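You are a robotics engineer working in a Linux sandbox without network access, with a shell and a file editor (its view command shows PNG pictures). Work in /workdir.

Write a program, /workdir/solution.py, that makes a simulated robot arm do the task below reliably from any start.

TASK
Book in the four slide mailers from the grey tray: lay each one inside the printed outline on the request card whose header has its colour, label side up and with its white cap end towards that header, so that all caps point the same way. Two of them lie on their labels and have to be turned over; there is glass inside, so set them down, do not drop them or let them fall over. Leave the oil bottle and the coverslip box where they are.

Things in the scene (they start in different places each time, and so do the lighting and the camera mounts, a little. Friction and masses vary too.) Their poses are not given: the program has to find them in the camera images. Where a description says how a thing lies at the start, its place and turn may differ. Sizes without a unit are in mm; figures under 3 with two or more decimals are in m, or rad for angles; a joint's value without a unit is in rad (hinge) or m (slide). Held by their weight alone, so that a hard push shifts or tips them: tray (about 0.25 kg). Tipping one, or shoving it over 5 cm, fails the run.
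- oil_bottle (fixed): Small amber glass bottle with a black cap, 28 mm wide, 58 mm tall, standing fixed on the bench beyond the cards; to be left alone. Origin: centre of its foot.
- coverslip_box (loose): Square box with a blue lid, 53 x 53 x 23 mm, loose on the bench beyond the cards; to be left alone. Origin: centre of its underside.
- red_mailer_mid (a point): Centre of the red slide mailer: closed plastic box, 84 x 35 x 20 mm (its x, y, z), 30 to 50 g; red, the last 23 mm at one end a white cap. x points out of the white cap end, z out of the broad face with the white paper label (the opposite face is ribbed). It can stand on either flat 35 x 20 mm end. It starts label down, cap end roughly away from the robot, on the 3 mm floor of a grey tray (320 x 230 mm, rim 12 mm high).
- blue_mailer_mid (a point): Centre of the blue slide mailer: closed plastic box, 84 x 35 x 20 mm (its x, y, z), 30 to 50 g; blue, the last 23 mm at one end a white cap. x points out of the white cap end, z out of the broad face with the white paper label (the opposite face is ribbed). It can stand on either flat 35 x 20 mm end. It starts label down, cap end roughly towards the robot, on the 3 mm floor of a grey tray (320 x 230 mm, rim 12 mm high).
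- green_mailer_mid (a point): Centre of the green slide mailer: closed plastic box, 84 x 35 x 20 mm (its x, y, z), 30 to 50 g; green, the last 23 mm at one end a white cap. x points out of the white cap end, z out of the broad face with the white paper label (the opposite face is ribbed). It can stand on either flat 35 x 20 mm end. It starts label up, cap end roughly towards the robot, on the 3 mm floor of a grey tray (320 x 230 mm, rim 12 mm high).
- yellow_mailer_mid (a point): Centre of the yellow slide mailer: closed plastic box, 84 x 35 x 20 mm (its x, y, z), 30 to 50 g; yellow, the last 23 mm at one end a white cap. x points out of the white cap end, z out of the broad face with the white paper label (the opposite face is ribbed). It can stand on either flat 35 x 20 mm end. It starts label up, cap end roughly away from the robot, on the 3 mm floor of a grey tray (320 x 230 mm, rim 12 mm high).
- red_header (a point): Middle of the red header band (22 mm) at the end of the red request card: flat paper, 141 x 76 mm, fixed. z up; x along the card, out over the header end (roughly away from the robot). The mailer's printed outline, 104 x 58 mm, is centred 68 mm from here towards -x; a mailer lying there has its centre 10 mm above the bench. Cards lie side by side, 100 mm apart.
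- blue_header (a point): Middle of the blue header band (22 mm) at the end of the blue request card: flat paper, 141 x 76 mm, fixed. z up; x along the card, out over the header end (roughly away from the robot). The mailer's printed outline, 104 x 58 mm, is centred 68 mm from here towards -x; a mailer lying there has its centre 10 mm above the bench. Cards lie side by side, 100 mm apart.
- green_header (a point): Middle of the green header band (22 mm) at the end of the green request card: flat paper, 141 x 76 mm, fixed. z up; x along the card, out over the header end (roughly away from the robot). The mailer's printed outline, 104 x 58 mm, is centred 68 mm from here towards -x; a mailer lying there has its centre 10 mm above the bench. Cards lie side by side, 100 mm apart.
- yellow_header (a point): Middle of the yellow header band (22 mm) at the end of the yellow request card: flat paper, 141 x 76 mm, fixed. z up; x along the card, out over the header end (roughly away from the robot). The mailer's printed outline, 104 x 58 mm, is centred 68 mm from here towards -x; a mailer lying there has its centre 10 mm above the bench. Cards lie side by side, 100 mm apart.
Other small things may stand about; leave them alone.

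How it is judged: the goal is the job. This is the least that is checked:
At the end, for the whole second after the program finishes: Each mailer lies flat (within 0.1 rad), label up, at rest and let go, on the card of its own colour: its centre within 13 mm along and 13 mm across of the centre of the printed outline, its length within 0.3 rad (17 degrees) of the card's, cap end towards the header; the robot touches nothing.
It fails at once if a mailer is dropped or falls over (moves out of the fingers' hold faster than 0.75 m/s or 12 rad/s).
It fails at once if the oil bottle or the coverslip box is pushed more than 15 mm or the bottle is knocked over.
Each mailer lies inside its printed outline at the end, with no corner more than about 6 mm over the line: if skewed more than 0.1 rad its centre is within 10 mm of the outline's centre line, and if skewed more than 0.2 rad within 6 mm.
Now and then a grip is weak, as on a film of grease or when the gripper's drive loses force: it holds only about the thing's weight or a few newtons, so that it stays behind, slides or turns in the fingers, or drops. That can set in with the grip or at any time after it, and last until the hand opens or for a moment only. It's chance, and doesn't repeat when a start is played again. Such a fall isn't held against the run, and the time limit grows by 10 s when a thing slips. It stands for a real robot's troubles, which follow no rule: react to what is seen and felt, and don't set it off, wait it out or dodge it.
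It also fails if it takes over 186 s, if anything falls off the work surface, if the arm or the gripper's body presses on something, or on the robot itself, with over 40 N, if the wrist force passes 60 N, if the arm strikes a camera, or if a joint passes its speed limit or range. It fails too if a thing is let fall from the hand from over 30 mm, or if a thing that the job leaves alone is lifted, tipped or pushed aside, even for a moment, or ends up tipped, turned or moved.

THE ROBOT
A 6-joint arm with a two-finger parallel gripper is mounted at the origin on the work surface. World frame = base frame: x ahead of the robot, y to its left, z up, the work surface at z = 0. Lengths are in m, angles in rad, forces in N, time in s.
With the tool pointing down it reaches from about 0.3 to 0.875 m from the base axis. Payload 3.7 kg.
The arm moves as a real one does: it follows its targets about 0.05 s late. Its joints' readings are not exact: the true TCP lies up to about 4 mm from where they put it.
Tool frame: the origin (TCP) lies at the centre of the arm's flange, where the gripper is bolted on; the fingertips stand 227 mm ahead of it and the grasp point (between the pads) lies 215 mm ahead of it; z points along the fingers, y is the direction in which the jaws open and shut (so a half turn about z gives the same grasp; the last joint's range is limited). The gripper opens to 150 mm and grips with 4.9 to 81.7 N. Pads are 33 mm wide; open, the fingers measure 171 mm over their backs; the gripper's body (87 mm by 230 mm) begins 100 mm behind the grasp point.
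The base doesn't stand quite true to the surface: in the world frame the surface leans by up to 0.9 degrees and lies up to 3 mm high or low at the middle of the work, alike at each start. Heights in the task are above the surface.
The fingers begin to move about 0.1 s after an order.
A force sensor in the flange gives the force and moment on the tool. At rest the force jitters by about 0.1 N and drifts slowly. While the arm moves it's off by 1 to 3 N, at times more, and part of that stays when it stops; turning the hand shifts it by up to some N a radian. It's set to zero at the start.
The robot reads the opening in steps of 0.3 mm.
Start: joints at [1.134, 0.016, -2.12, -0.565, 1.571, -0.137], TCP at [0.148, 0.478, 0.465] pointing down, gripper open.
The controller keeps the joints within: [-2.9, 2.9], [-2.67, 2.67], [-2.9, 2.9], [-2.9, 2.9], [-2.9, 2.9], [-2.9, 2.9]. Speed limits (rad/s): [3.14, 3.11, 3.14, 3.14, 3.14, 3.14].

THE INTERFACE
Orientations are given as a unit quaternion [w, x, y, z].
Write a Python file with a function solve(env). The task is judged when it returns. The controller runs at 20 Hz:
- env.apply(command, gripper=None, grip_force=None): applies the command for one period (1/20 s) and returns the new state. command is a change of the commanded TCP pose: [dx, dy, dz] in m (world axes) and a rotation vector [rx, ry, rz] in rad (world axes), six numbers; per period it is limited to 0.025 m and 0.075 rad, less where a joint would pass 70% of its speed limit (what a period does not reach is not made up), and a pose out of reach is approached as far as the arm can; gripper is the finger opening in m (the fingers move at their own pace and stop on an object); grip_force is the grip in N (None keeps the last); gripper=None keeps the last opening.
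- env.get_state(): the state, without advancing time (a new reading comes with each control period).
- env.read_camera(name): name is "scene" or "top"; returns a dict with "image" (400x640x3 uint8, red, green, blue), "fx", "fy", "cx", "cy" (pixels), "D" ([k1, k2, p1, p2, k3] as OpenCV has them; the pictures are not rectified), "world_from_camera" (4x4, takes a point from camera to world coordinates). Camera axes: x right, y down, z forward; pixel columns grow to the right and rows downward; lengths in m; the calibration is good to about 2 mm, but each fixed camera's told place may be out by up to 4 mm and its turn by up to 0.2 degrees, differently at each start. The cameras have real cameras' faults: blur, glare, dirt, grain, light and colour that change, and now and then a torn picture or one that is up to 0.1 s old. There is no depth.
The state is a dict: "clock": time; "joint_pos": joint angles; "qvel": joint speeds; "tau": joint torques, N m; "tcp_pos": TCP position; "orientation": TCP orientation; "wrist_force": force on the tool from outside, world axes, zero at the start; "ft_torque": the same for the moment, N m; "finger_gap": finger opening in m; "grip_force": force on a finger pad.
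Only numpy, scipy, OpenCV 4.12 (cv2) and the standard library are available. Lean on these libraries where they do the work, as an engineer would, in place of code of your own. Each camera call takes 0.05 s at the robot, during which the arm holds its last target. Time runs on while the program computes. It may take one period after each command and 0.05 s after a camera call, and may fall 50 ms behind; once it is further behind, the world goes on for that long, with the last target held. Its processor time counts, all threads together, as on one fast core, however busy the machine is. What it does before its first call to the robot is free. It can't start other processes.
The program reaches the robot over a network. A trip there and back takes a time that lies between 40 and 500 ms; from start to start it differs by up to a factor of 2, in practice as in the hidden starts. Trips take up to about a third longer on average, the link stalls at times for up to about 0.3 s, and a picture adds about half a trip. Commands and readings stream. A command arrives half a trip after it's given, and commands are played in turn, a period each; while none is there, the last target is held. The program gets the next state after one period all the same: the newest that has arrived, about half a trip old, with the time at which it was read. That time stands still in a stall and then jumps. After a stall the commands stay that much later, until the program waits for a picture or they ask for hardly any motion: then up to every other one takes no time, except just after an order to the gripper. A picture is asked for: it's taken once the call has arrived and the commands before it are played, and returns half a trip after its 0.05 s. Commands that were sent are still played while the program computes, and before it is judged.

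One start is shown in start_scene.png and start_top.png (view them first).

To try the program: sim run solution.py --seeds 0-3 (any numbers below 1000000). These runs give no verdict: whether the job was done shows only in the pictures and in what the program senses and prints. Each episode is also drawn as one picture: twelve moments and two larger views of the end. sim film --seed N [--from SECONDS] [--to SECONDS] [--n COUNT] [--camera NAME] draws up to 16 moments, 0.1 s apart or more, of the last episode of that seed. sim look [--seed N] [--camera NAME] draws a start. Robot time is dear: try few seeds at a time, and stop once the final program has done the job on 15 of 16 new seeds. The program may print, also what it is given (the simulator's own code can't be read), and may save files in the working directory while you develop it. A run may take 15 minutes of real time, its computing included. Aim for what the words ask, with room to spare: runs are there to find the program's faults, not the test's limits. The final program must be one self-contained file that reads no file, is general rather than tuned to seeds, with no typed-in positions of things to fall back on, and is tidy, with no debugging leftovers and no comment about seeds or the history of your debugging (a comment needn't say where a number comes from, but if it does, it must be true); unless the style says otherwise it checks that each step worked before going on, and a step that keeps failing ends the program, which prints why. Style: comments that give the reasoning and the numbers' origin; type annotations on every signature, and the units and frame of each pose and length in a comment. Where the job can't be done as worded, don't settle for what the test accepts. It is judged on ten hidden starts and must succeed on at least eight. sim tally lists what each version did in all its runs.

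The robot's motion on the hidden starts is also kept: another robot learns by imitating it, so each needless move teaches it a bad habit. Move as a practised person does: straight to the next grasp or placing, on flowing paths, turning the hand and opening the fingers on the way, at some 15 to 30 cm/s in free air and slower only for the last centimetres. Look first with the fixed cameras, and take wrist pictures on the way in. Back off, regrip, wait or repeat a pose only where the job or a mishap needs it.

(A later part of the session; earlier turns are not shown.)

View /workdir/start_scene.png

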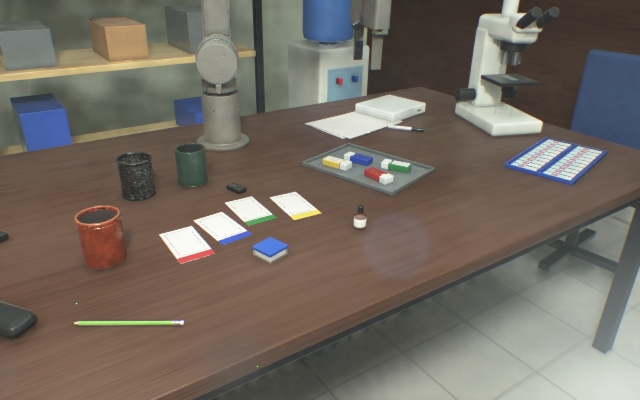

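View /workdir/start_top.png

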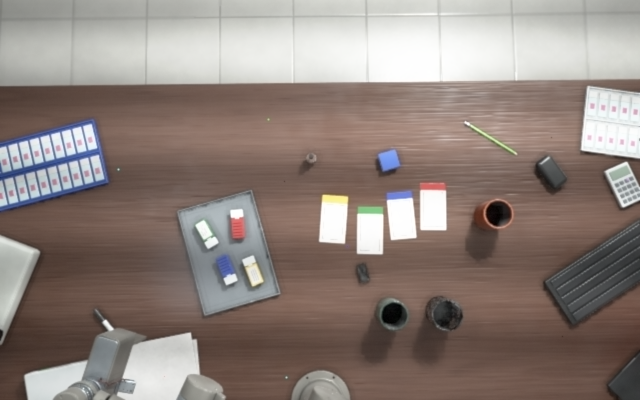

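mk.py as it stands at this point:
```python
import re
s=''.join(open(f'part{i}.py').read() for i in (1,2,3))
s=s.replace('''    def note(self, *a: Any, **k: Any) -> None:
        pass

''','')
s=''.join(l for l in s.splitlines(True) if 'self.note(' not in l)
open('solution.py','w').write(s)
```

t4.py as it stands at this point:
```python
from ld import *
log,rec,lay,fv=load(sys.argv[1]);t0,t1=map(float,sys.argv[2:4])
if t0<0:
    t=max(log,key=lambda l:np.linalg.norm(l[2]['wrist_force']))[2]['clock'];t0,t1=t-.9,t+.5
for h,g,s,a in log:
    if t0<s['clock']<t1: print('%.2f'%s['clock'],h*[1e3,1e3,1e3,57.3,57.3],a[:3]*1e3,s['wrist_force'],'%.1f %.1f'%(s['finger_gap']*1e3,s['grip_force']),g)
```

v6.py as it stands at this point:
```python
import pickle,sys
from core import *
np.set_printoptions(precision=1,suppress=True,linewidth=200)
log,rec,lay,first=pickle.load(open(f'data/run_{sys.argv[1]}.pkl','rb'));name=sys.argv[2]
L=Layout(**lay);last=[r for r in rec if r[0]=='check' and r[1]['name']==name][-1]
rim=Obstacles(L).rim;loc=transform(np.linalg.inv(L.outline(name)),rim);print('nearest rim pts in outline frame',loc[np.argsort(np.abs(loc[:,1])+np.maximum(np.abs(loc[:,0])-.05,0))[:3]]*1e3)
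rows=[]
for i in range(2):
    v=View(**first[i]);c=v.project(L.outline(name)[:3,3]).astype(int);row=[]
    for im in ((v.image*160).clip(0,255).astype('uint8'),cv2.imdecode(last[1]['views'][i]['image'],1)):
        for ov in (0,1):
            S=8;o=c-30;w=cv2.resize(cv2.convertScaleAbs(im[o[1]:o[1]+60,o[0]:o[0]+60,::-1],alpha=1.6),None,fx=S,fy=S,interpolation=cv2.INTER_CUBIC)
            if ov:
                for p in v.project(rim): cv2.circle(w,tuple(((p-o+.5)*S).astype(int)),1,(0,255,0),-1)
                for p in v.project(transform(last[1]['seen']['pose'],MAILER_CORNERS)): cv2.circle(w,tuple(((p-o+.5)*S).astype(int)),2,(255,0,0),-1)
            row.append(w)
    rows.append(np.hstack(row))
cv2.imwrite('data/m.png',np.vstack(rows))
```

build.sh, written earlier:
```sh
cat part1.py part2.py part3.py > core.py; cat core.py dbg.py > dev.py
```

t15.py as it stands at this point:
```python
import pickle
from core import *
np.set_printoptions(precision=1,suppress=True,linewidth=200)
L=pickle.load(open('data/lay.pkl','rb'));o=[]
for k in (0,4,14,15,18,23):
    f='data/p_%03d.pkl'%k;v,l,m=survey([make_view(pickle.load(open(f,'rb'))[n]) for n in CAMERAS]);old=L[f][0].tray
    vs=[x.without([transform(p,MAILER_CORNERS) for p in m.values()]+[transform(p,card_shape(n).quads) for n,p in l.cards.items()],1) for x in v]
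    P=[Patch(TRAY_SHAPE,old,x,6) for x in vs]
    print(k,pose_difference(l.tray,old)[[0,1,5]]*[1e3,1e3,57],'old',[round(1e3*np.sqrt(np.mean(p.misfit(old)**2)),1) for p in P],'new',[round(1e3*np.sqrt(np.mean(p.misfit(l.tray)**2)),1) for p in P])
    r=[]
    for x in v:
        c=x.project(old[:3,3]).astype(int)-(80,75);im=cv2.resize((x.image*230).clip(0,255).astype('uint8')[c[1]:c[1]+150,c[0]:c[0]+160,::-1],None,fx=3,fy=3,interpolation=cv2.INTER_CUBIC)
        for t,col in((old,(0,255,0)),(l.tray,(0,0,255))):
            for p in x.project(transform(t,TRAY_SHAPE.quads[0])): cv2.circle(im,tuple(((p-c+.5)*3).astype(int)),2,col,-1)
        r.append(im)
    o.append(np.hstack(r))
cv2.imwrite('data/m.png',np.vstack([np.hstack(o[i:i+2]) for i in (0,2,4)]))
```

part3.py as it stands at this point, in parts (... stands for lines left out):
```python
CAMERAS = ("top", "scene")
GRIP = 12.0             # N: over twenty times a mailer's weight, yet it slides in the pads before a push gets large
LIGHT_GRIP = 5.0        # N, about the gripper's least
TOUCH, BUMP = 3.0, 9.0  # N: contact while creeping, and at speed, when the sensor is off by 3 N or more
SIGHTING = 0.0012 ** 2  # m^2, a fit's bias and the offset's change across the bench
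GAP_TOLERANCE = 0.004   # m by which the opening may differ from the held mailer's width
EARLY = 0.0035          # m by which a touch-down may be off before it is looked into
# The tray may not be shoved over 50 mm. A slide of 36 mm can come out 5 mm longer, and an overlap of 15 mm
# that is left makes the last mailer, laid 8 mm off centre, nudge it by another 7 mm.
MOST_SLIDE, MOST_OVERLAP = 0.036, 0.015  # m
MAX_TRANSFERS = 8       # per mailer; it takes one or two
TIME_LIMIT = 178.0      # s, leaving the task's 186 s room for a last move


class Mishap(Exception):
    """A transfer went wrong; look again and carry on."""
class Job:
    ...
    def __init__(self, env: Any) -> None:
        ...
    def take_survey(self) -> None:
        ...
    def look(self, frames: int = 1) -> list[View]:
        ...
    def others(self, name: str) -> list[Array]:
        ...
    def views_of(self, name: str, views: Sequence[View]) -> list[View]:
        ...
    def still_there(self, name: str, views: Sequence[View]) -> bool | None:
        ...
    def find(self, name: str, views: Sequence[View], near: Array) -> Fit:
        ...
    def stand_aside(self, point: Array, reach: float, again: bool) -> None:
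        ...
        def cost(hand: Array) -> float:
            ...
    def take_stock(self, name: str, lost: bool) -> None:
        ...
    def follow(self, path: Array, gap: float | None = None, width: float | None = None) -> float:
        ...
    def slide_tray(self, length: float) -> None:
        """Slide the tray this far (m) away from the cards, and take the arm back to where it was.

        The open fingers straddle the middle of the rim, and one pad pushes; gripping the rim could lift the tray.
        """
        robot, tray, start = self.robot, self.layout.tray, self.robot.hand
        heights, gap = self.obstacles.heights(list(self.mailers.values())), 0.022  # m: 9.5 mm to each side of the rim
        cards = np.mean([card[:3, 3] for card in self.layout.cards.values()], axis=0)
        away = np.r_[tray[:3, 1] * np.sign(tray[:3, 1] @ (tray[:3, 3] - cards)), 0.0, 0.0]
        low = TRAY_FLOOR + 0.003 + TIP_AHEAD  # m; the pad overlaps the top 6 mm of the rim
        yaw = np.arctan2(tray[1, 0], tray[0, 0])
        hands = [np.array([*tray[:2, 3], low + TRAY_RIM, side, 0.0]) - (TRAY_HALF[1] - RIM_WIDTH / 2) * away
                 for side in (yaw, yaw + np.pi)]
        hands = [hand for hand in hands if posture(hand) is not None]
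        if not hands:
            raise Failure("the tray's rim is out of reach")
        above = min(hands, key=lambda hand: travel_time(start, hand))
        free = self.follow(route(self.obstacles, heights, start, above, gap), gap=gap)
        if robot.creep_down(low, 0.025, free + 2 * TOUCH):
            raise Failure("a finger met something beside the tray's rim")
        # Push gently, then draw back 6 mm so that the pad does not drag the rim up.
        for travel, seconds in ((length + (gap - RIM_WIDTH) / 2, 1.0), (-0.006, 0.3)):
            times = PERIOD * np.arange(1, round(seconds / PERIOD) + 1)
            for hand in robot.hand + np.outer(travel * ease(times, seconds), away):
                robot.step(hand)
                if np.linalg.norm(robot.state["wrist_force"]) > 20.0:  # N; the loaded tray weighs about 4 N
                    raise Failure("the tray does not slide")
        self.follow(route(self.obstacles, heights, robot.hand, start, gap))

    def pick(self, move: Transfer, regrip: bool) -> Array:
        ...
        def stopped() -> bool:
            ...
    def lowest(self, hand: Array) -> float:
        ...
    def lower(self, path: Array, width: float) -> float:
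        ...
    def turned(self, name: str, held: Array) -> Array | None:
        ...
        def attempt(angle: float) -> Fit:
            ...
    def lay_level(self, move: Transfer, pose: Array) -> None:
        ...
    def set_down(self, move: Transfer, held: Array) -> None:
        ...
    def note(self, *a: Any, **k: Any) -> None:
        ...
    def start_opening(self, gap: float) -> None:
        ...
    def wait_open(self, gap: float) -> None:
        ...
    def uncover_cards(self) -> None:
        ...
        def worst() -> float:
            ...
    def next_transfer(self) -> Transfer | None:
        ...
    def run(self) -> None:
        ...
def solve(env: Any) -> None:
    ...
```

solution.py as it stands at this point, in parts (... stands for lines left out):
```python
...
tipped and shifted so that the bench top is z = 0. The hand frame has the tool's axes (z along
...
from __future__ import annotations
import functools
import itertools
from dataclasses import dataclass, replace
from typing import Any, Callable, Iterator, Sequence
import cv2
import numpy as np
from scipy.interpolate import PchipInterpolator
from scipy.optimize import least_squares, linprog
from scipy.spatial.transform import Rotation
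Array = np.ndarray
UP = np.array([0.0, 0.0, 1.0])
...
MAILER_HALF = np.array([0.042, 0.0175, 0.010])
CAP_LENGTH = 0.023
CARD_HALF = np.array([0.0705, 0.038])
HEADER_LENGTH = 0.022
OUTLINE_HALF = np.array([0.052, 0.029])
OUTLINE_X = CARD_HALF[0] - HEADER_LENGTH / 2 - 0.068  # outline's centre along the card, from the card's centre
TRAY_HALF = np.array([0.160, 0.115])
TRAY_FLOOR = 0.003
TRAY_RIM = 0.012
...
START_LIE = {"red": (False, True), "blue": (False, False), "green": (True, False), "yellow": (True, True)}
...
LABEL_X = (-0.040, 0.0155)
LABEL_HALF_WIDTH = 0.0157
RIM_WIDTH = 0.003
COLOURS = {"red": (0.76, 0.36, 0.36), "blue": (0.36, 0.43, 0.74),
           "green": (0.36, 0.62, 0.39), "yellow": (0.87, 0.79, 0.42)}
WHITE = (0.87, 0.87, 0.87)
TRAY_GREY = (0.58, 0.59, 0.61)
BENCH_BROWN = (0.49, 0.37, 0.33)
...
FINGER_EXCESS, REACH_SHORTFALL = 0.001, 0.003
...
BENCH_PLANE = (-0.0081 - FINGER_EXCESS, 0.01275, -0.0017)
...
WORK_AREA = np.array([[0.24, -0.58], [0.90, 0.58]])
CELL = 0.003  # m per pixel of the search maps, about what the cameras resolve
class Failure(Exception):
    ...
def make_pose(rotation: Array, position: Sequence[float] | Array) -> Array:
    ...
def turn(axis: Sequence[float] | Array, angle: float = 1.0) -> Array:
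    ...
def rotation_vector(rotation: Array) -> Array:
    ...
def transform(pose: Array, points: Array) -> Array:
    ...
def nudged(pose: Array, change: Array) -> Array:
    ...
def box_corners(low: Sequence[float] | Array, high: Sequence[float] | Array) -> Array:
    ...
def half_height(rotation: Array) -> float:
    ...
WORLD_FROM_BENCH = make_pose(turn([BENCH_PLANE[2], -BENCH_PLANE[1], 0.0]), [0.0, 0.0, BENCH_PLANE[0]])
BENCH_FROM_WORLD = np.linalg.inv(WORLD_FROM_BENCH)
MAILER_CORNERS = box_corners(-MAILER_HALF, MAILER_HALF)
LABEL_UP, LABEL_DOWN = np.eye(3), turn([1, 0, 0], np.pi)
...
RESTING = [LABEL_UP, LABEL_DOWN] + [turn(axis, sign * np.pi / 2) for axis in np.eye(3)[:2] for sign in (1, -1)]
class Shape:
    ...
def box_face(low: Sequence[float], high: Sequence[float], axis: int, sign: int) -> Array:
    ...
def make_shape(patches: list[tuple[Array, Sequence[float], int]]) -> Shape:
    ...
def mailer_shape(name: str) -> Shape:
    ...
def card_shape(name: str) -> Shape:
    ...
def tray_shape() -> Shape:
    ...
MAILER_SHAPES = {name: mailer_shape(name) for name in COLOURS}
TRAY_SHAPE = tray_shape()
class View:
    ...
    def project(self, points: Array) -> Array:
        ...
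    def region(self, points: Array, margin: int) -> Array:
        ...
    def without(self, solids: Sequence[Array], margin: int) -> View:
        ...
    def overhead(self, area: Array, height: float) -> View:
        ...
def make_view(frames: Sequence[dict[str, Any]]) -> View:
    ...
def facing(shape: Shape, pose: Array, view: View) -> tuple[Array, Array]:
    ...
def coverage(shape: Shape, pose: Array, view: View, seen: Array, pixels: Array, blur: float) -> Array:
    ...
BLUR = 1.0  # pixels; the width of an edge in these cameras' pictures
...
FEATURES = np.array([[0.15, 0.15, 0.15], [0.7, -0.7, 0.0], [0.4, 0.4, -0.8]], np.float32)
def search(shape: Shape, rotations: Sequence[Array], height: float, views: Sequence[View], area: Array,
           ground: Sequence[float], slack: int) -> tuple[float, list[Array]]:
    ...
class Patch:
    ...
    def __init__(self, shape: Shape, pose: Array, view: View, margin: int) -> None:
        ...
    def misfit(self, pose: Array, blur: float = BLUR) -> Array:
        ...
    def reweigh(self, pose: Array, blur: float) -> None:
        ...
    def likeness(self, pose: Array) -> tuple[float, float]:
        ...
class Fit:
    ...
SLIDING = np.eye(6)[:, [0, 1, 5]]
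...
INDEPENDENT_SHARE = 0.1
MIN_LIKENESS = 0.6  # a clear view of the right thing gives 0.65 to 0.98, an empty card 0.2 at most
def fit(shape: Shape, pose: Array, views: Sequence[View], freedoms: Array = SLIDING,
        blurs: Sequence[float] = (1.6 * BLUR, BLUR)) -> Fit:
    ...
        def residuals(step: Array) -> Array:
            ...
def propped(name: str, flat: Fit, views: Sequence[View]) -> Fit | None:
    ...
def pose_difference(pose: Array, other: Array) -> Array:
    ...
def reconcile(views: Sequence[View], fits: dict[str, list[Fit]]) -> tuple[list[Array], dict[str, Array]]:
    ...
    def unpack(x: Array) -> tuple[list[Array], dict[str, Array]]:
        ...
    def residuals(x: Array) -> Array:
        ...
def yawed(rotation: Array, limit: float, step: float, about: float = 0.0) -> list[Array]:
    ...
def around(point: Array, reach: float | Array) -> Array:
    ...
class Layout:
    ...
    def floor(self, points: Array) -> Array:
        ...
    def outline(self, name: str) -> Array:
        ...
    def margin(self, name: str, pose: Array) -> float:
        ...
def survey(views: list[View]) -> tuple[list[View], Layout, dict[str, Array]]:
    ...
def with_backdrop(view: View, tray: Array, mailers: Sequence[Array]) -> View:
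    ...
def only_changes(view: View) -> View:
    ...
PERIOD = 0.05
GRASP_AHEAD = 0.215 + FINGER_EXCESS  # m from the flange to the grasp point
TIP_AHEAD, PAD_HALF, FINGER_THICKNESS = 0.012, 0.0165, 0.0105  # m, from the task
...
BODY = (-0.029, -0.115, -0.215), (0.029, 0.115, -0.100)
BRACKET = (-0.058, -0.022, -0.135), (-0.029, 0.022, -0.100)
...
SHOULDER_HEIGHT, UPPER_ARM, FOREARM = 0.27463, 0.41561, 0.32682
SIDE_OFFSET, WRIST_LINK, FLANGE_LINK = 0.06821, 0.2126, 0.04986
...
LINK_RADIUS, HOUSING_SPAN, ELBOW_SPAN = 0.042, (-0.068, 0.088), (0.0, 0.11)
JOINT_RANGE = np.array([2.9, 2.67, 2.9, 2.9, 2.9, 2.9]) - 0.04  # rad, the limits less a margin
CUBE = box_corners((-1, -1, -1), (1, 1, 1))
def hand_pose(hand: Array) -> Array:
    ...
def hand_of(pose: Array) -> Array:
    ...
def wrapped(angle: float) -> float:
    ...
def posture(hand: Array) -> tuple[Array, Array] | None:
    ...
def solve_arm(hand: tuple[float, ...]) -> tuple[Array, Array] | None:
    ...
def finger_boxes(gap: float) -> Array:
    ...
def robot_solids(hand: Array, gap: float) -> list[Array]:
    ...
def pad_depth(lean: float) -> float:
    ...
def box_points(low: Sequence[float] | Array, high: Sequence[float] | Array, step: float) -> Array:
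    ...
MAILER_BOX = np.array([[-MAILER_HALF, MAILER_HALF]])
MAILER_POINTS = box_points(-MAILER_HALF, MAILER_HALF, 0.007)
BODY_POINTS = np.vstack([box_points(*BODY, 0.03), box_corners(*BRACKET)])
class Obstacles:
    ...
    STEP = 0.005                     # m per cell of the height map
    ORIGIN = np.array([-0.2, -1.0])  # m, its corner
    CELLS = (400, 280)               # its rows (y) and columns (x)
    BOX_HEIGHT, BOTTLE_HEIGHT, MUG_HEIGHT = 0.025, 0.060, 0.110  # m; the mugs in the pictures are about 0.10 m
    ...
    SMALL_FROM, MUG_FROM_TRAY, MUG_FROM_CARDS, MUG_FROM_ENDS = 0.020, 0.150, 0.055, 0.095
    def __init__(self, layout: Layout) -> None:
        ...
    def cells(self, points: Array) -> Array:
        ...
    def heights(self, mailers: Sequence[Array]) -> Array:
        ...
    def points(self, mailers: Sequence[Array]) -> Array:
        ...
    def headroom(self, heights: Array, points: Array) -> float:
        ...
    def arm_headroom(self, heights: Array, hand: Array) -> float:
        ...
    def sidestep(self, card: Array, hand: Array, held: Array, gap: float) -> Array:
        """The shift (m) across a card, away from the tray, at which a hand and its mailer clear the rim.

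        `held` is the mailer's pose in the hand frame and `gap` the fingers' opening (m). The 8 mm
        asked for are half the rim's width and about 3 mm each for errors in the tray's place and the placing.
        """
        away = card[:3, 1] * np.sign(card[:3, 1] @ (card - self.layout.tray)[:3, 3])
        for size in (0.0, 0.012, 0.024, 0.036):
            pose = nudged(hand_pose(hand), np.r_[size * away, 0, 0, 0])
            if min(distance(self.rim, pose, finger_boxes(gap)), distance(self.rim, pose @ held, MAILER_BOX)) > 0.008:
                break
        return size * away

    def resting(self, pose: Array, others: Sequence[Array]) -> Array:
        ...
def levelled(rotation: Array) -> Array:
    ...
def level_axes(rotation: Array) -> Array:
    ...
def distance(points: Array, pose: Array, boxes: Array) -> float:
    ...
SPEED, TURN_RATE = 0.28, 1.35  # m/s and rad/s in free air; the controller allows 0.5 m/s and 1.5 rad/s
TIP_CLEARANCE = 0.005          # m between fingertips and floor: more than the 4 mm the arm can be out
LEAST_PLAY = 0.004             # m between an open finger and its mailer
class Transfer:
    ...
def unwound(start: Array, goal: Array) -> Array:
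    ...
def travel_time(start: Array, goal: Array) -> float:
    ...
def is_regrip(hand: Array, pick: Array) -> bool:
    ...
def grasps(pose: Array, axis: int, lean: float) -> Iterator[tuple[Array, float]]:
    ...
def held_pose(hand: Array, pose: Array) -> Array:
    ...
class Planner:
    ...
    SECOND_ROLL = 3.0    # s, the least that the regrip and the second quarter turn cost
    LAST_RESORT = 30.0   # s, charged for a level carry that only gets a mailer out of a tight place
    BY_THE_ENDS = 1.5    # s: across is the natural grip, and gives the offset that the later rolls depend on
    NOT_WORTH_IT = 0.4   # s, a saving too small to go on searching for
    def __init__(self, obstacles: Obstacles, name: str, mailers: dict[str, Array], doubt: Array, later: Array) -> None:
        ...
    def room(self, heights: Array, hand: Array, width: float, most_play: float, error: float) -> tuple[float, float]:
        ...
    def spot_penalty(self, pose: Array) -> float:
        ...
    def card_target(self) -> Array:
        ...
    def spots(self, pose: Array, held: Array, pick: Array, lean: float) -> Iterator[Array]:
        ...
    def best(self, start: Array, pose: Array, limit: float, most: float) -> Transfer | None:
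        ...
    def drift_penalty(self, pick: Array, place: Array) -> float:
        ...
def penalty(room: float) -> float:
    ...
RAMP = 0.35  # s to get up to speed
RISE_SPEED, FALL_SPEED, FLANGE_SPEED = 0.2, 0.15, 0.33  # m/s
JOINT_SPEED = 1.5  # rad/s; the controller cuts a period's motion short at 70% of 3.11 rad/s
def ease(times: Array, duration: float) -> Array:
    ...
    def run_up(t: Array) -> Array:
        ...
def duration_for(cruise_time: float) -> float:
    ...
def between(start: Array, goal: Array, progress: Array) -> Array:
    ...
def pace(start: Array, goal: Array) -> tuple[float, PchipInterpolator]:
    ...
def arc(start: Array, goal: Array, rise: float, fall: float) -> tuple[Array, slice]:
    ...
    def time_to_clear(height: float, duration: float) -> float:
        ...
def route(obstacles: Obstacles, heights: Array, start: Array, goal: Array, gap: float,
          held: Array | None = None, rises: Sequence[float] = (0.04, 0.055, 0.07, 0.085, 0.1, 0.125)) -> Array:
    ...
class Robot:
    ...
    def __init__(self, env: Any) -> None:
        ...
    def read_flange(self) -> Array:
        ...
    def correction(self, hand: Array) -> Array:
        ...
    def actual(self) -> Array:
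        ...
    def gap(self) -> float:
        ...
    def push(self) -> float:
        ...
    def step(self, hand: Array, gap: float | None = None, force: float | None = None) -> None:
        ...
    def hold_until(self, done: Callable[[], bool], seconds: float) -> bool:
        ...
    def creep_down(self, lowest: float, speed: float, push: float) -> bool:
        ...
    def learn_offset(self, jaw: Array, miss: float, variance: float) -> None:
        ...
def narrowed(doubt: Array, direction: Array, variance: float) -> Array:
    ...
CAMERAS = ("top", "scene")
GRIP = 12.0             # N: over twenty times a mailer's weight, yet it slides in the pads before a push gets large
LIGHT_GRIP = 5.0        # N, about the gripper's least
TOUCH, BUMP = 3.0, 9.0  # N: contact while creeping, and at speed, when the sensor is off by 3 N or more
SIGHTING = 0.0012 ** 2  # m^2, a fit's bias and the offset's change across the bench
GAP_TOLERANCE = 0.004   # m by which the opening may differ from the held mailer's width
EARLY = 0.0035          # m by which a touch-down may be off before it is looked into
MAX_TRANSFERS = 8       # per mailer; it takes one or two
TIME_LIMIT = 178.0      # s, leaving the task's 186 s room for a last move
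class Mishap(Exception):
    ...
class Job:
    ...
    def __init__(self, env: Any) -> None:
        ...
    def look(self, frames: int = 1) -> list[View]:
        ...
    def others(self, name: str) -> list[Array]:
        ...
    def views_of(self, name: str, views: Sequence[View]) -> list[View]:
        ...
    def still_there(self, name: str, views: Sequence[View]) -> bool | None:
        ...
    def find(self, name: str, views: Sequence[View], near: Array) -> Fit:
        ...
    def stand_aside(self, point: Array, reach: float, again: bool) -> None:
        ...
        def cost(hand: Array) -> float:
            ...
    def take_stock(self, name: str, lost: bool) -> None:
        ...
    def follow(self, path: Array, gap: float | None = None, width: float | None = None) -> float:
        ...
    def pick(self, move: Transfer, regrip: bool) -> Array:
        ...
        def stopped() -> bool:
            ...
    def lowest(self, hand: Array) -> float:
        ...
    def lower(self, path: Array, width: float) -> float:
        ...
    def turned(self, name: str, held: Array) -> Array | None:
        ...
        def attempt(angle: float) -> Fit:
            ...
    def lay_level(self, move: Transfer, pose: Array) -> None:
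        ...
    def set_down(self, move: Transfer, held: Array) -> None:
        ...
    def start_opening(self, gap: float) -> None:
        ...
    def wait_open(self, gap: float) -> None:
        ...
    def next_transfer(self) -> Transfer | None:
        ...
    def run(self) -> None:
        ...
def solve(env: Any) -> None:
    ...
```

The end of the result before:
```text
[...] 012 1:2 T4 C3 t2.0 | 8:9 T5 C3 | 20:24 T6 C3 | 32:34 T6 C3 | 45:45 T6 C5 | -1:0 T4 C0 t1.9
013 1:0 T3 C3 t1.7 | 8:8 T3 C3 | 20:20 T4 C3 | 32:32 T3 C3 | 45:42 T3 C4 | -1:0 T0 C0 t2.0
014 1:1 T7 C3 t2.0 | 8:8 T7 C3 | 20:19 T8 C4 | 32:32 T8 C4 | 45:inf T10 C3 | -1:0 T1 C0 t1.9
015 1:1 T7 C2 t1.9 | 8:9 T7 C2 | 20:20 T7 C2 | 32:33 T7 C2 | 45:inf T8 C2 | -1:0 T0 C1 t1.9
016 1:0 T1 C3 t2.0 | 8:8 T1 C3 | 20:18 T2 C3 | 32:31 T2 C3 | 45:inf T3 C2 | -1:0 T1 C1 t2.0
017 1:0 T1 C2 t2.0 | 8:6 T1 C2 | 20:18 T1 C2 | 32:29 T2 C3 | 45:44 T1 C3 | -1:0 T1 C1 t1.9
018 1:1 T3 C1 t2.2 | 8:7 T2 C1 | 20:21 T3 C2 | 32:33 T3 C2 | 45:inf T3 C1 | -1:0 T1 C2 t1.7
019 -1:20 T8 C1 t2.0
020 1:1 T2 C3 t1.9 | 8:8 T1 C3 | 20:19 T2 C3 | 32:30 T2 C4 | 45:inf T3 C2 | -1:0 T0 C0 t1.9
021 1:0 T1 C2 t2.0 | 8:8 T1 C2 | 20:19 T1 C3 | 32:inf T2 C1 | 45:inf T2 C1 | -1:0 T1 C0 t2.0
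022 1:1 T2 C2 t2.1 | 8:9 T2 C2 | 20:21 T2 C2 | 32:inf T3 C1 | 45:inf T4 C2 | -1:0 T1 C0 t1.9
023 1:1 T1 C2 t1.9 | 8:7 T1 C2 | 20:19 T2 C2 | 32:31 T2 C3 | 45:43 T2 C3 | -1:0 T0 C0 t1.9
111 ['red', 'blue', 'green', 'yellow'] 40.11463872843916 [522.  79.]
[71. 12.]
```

```bash
cd /workdir; export OMP_NUM_THREADS=1 OPENBLAS_NUM_THREADS=1; sed -i 's/for k in (0,4,14,15,18,23)/for k in (19,12,111,11)/; s/old=L\[f\]\[0\].tray/old=L[f][0].tray if f in L else l.tray/; s/for i in (0,2,4)/for i in (0,2)/' t15.py; python t15.py
```

View /workdir/data/m.png

```text
19 [-5.6 -4.3 -0.2] old [np.float64(37.3), np.float64(48.7)] new [np.float64(36.4), np.float64(49.1)]
12 [ 0.  -3.3  0.1] old [np.float64(47.2), np.float64(28.4)] new [np.float64(48.4), np.float64(25.5)]
111 [0. 0. 0.] old [np.float64(62.1), np.float64(47.3)] new [np.float64(62.1), np.float64(47.3)]
11 [-0.2  0.5 -0.1] old [np.float64(29.9), np.float64(52.5)] new [np.float64(30.1), np.float64(52.1)]
```

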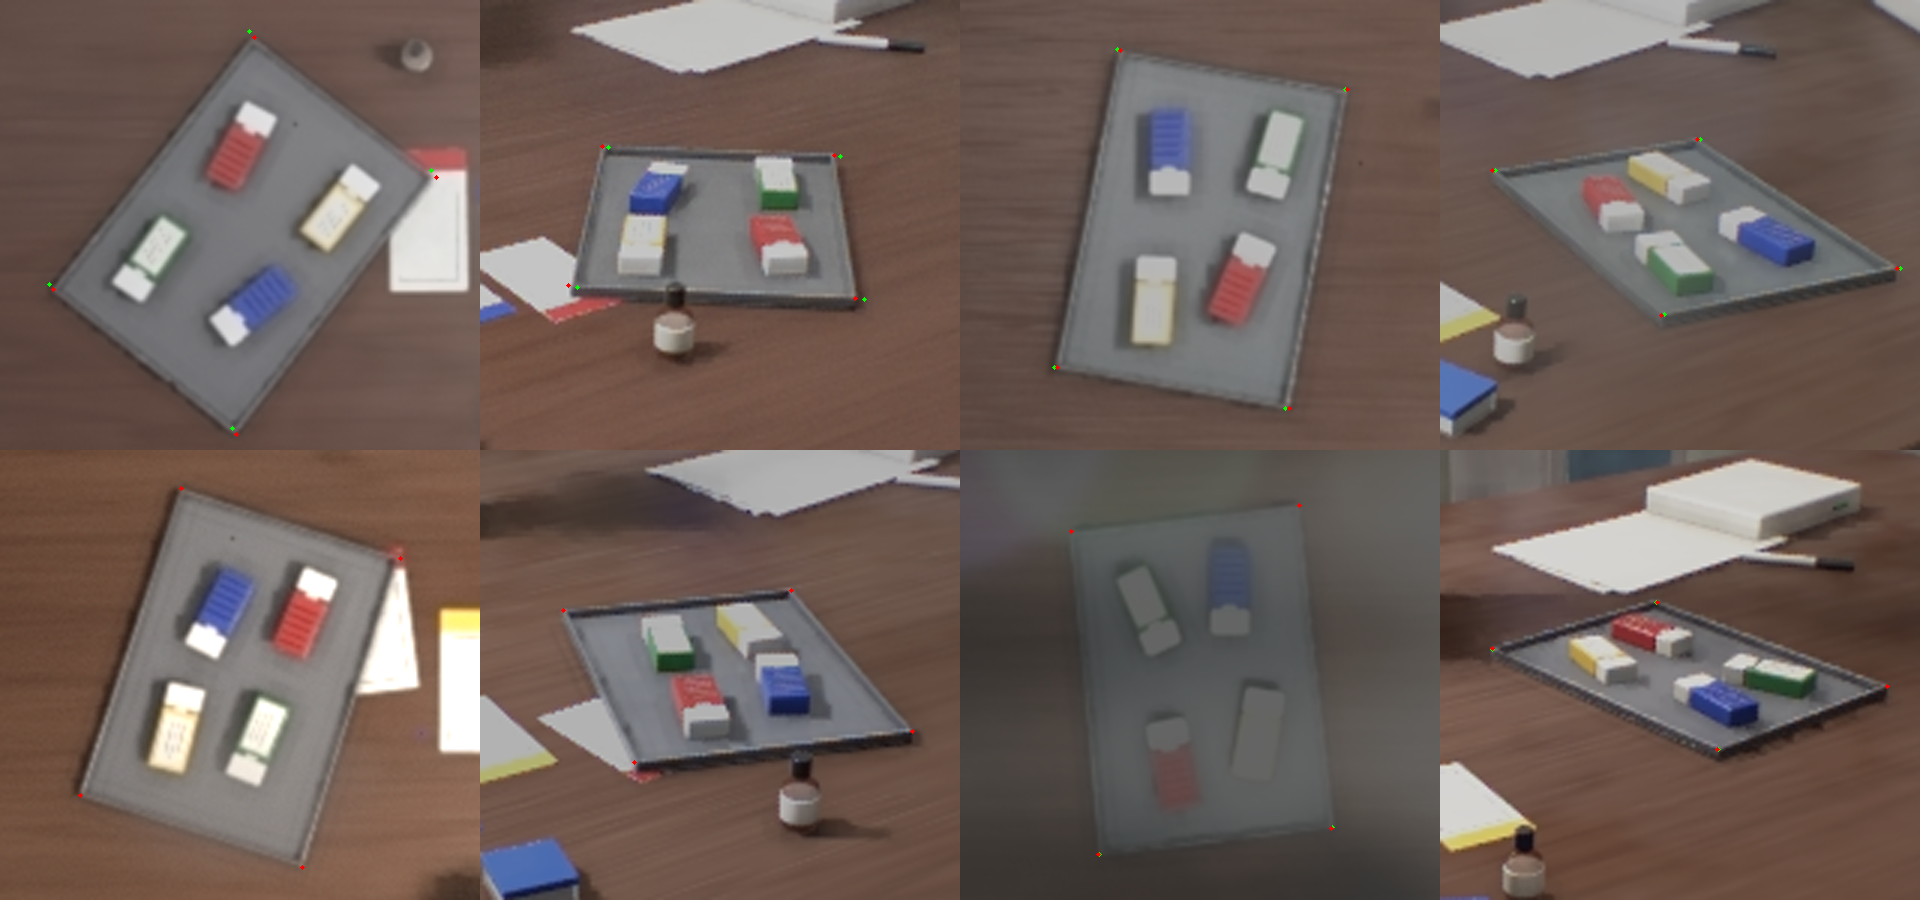

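```bash
cd /workdir; python - <<'EOF'
def edit(f,pairs):
    s=open(f).read()
    for a,b in pairs:
        assert s.count(a)==1,a
        s=s.replace(a,b)
    open(f,'w').write(s)
edit('part2.py',[("MAILER_BOX)) > 0.008","MAILER_BOX)) > 0.009"),("The 8 mm\n        asked for are half the rim's width and about 3 mm each for errors in the tray's place and the placing.","The 9 mm\n        asked for are half the rim's width and up to 4 mm each for errors in the tray's place and the placing.")])
edit('part3.py',[("A slide of 36 mm can come out 5 mm longer","A slide of 35 mm can come out 8 mm longer"),("= 0.036, 0.015","= 0.035, 0.015"),("0.022  # m: 9.5 mm to each side of the rim","0.023  # m: 10 mm to each side of the rim"),
("makes the last mailer, laid 8 mm off centre, nudge","makes a mailer, laid about 8 mm off centre, nudge")])
EOF
sh build.sh; python mk.py; awk 'length>120' solution.py; sim run dev.py --seeds 111; sim tally | tail -2
```

```text
seed 111: ran (53.21 s, 5.38 s of it while the program computed)
  peaks (forces smoothed over 0.04 s; joint_speed as a share of its limit): {'wrist_N': 12.47, 'joint_speed': 0.48}
  printed:
    The tray stands on a card; sliding it off.
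    11.2 plan yellow w35 pick [483.9 171.7  20.  -15.1   0. ] place [ 504.7 -156.9   17.    -1.5    0. ] play 12 6 cost 4.3 
    19.5   set early -0.1 push 10.5 off [0. 0.]
    19.6 plan green w84 pick [470.2  91.6  20.   66.5   0. ] place [ 487.9 -355.8   17.   -94.5    0. ] play 12 6 cost 8.3 
    21.9    check yellow like 0.63 [-2.4 -1.5  0.3]
    25.4   set early 0.5 push 5.0 off [0.  1.3]
    25.5 plan blue w84 pick [599.9 134.9  28.2  62.3 -45. ] place [588.8 113.8  29.2  62.3  45. ] play 11 6 cost 10.7 
    29.5    check green like 0.71 [-0.6 -2.3  0.6]
    32.7   set early -2.5 push 3.4 off [0.4 1.3]
    32.9    turn [9.4 9.  8.9 8.  7.7 0.8 5.4 0.7 5.2] [ 1. -3.]
    33.0 plan blue w84 pick [604.1 142.3  28.2  62.4 -45. ] place [ 568.6 -248.4   26.2  -90.5   45. ] play 8 6 cost 5.3 
    39.1   set early 1.4 push 4.1 off [0.4 1.3]
    39.1 plan red w84 pick [ 598.    51.2   28.2 -114.1   45. ] place [ 588.3   29.5   29.2 -114.1  -45. ] play 8 6 cost 11.2 
    41.9    check blue like 0.71 [ 0.1 -0.7  0.4]
    44.8   set early -2.6 push 4.4 off [0.4 1.3]
    45.0    turn [ 9.5  9.1  9.1  7.7  8.2  5.5  0.3  3.9 -0.7] [ 1.8 -3.8]
    45.1 plan red w84 pick [ 601.7   58.4   28.2 -114.1   45. ] place [562.6 -67.8  26.2 -84.9 -45. ] play 8 6 cost 7.4 
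    50.2   set early 0.6 push 4.0 off [0.4 1.3]
    51.7    check red like 0.65 [ 0.1 -2.2 -0.3]
    DONE 51.7
    red [-4.1 -7.9 -0.3] margin 3.8 | blue [ 0.3 -1.2  0.4] margin 9.5 | green [-0.4 -2.7  0.6] margin 8.3 | yellow [-1.4 -1.6  0.3] margin 8.5 | weak [(33.1, 1.2), (45.2, 0.8), (50.4, 0.9)] off [0.4 1.3 0. ]
    id 534
seed 111 drawn, picture: /workdir/pics/film_70_111.png
1 run
version 19, dev.py: 1 runs, on seeds 111; peak wrist force 12 N, highest fall 0 mm, largest shift of a thing to be left alone 32 mm
The program as it stands hasn't run.
```

View /workdir/pics/film_70_111.png

```bash
cd /workdir; python t4.py 534 4 7.6 | awk 'NR%2'; python v6.py 534 red
```

View /workdir/data/m.png

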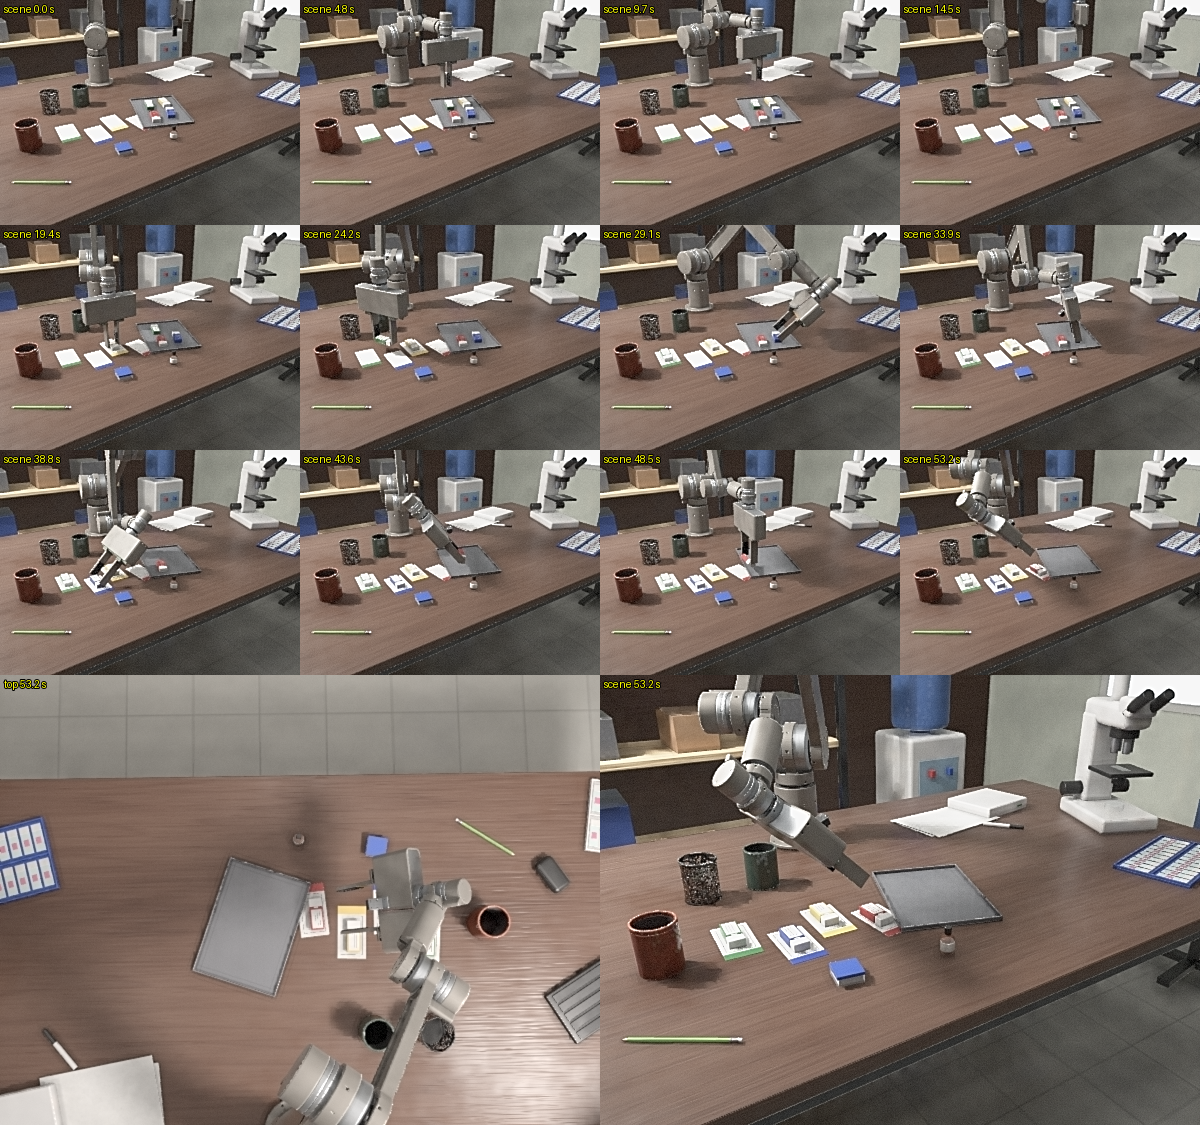

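```text
4.05 [331.8 201.7 155.6  23.2  -0.1] [319.3 220.6 164.3] [-0.7 -2.1 -0.6] 103.1 0.0 None
4.15 [346.6 179.5 147.3  19.1  -0.1] [334.2 198.3 156. ] [-1.  -1.  -0.8] 85.4 0.0 None
4.25 [361.5 157.2 139.   15.   -0.1] [349.  176.1 147.8] [-2.  -1.6 -0.5] 67.7 0.0 None
4.34 [376.4 135.  130.8  11.   -0. ] [362.6 155.7 140.1] [-2.3 -3.   0.7] 51.5 0.0 None
4.34 [391.2 112.7 122.5   6.9  -0. ] [362.6 155.7 140.1] [-2.3 -3.   0.7] 51.5 0.0 None
4.55 [406.1  90.5 114.2   2.9  -0. ] [378.9 129.9 129.4] [-3.8  2.4  2.4] 24.1 0.0 None
4.65 [421.   68.3 106.   -1.2  -0. ] [394.3 109.9 123.7] [-1.2 -2.   1.1] 23.2 0.0 None
4.75 [435.8  46.   97.7  -5.2  -0. ] [409.   86.6 114.1] [-2.  -1.2  0.2] 22.9 0.0 None
4.85 [450.7  23.8  89.4  -9.3  -0. ] [423.8  64.1 105.5] [-2.5 -1.9  0.7] 22.9 0.0 None
4.95 [465.5   1.6  81.2 -13.3  -0. ] [438.7  41.8  97.3] [-1.7 -2.7 -0.1] 22.9 0.0 None
5.05 [477.9 -16.9  73.7 -16.7  -0. ] [453.7  19.6  89. ] [-2.8 -3.2  0.5] 22.9 0.0 None
5.15 [484.3 -26.6  65.  -18.5  -0. ] [468.3  -2.2  80.9] [-2.5 -2.5 -0.2] 22.9 0.0 None
5.25 [485.6 -28.4  53.3 -18.8  -0. ] [480.4 -19.8  73.7] [-1.9 -3.7  0.7] 22.9 0.0 None
5.35 [485.6 -28.4  40.7 -18.8   0. ] [486.7 -28.   65.4] [-2.  -3.8  0.8] 22.9 0.0 None
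5.45 [485.6 -28.4  32.4 -18.8   0. ] [487.7 -28.9  53.6] [-1.6 -2.9 -0.2] 22.9 0.0 None
5.55 [485.6 -28.4  30.  -18.8   0. ] [486.4 -28.6  40.4] [-2.7 -2.7 -0.1] 22.9 0.0 None
5.65 [485.6 -28.4  30.  -18.8   0. ] [485.4 -28.3  31.8] [-1.6 -3.6  0.2] 22.9 0.0 None
5.75 [485.6 -28.4  28.1 -18.8   0. ] [485.6 -28.3  30.4] [-1.6 -3.5  1. ] 22.9 0.0 None
5.85 [485.6 -28.4  27.9 -18.8   0. ] [486.7 -28.5  31. ] [-2.3 -2.7  0.7] 22.9 0.0 None
5.95 [485.6 -28.4  27.8 -18.8   0. ] [486.5 -28.4  29.6] [-2.4 -3.1 -0.5] 22.9 0.0 None
6.05 [485.6 -28.4  26.9 -18.8   0. ] [486.3 -28.4  29.3] [-2.3 -3.   0.3] 22.9 0.0 None
6.15 [485.6 -28.4  26.6 -18.8   0. ] [486.4 -28.4  28.4] [-2.1 -2.9  1. ] 22.9 0.0 None
6.25 [485.6 -28.4  25.3 -18.8   0. ] [486.1 -28.3  27.5] [-2.4 -2.6  1.1] 22.9 0.0 None
6.35 [485.6 -28.4  24.7 -18.8   0. ] [486.3 -28.4  26.7] [-2.9 -3.   0.9] 22.9 0.0 None
6.45 [485.6 -28.4  23.5 -18.8   0. ] [486.  -28.3  25.4] [-2.5 -2.5  0.9] 22.9 0.0 None
6.54 [485.6 -28.4  22.5 -18.8   0. ] [486.1 -28.3  24.7] [-2.6 -2.8  1.1] 22.9 0.0 None
6.65 [485.6 -28.4  21.5 -18.8   0. ] [486.  -28.3  23.3] [-2.6 -2.5  0.4] 22.9 0.0 None
6.75 [485.6 -28.4  20.3 -18.8   0. ] [486.  -28.3  22.4] [-1.7 -3.  -0. ] 22.9 0.0 None
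6.85 [485.6 -28.4  19.4 -18.8   0. ] [486.  -28.3  21.2] [-1.6 -3.3  0.7] 22.9 0.0 None
6.95 [485.6 -28.4  18.1 -18.8   0. ] [486.  -28.3  20.2] [-1.8 -2.7  0.8] 22.9 0.0 None
7.05 [485.6 -28.4  18.  -18.8   0. ] [486.1 -28.4  19.1] [-2.  -2.8  0.6] 22.9 0.0 None
7.15 [485.6 -28.4  18.  -18.8   0. ] [485.7 -28.3  18.2] [-2.3 -3.2  0.1] 22.9 0.0 None
7.25 [486.1 -27.1  18.  -18.8   0. ] [485.7 -28.3  18.2] [-2.2 -3.1  0.4] 22.9 0.0 None
7.35 [487.4 -23.1  18.  -18.8   0. ] [485.7 -27.9  18.2] [-2.4 -3.4  0.1] 22.9 0.0 None
7.45 [489.5 -17.   18.  -18.8   0. ] [486.8 -24.9  18.4] [-2.8 -3.7  0.8] 22.9 0.0 None
7.55 [491.7 -10.4  18.  -18.8   0. ] [489.  -19.   18.5] [-2.  -2.8 -0.5] 22.9 0.0 None
nearest rim pts in outline frame [[51.1  8.9  2. ]
 [47.5 10.5  2. ]
 [54.7  7.3  2. ]]
```

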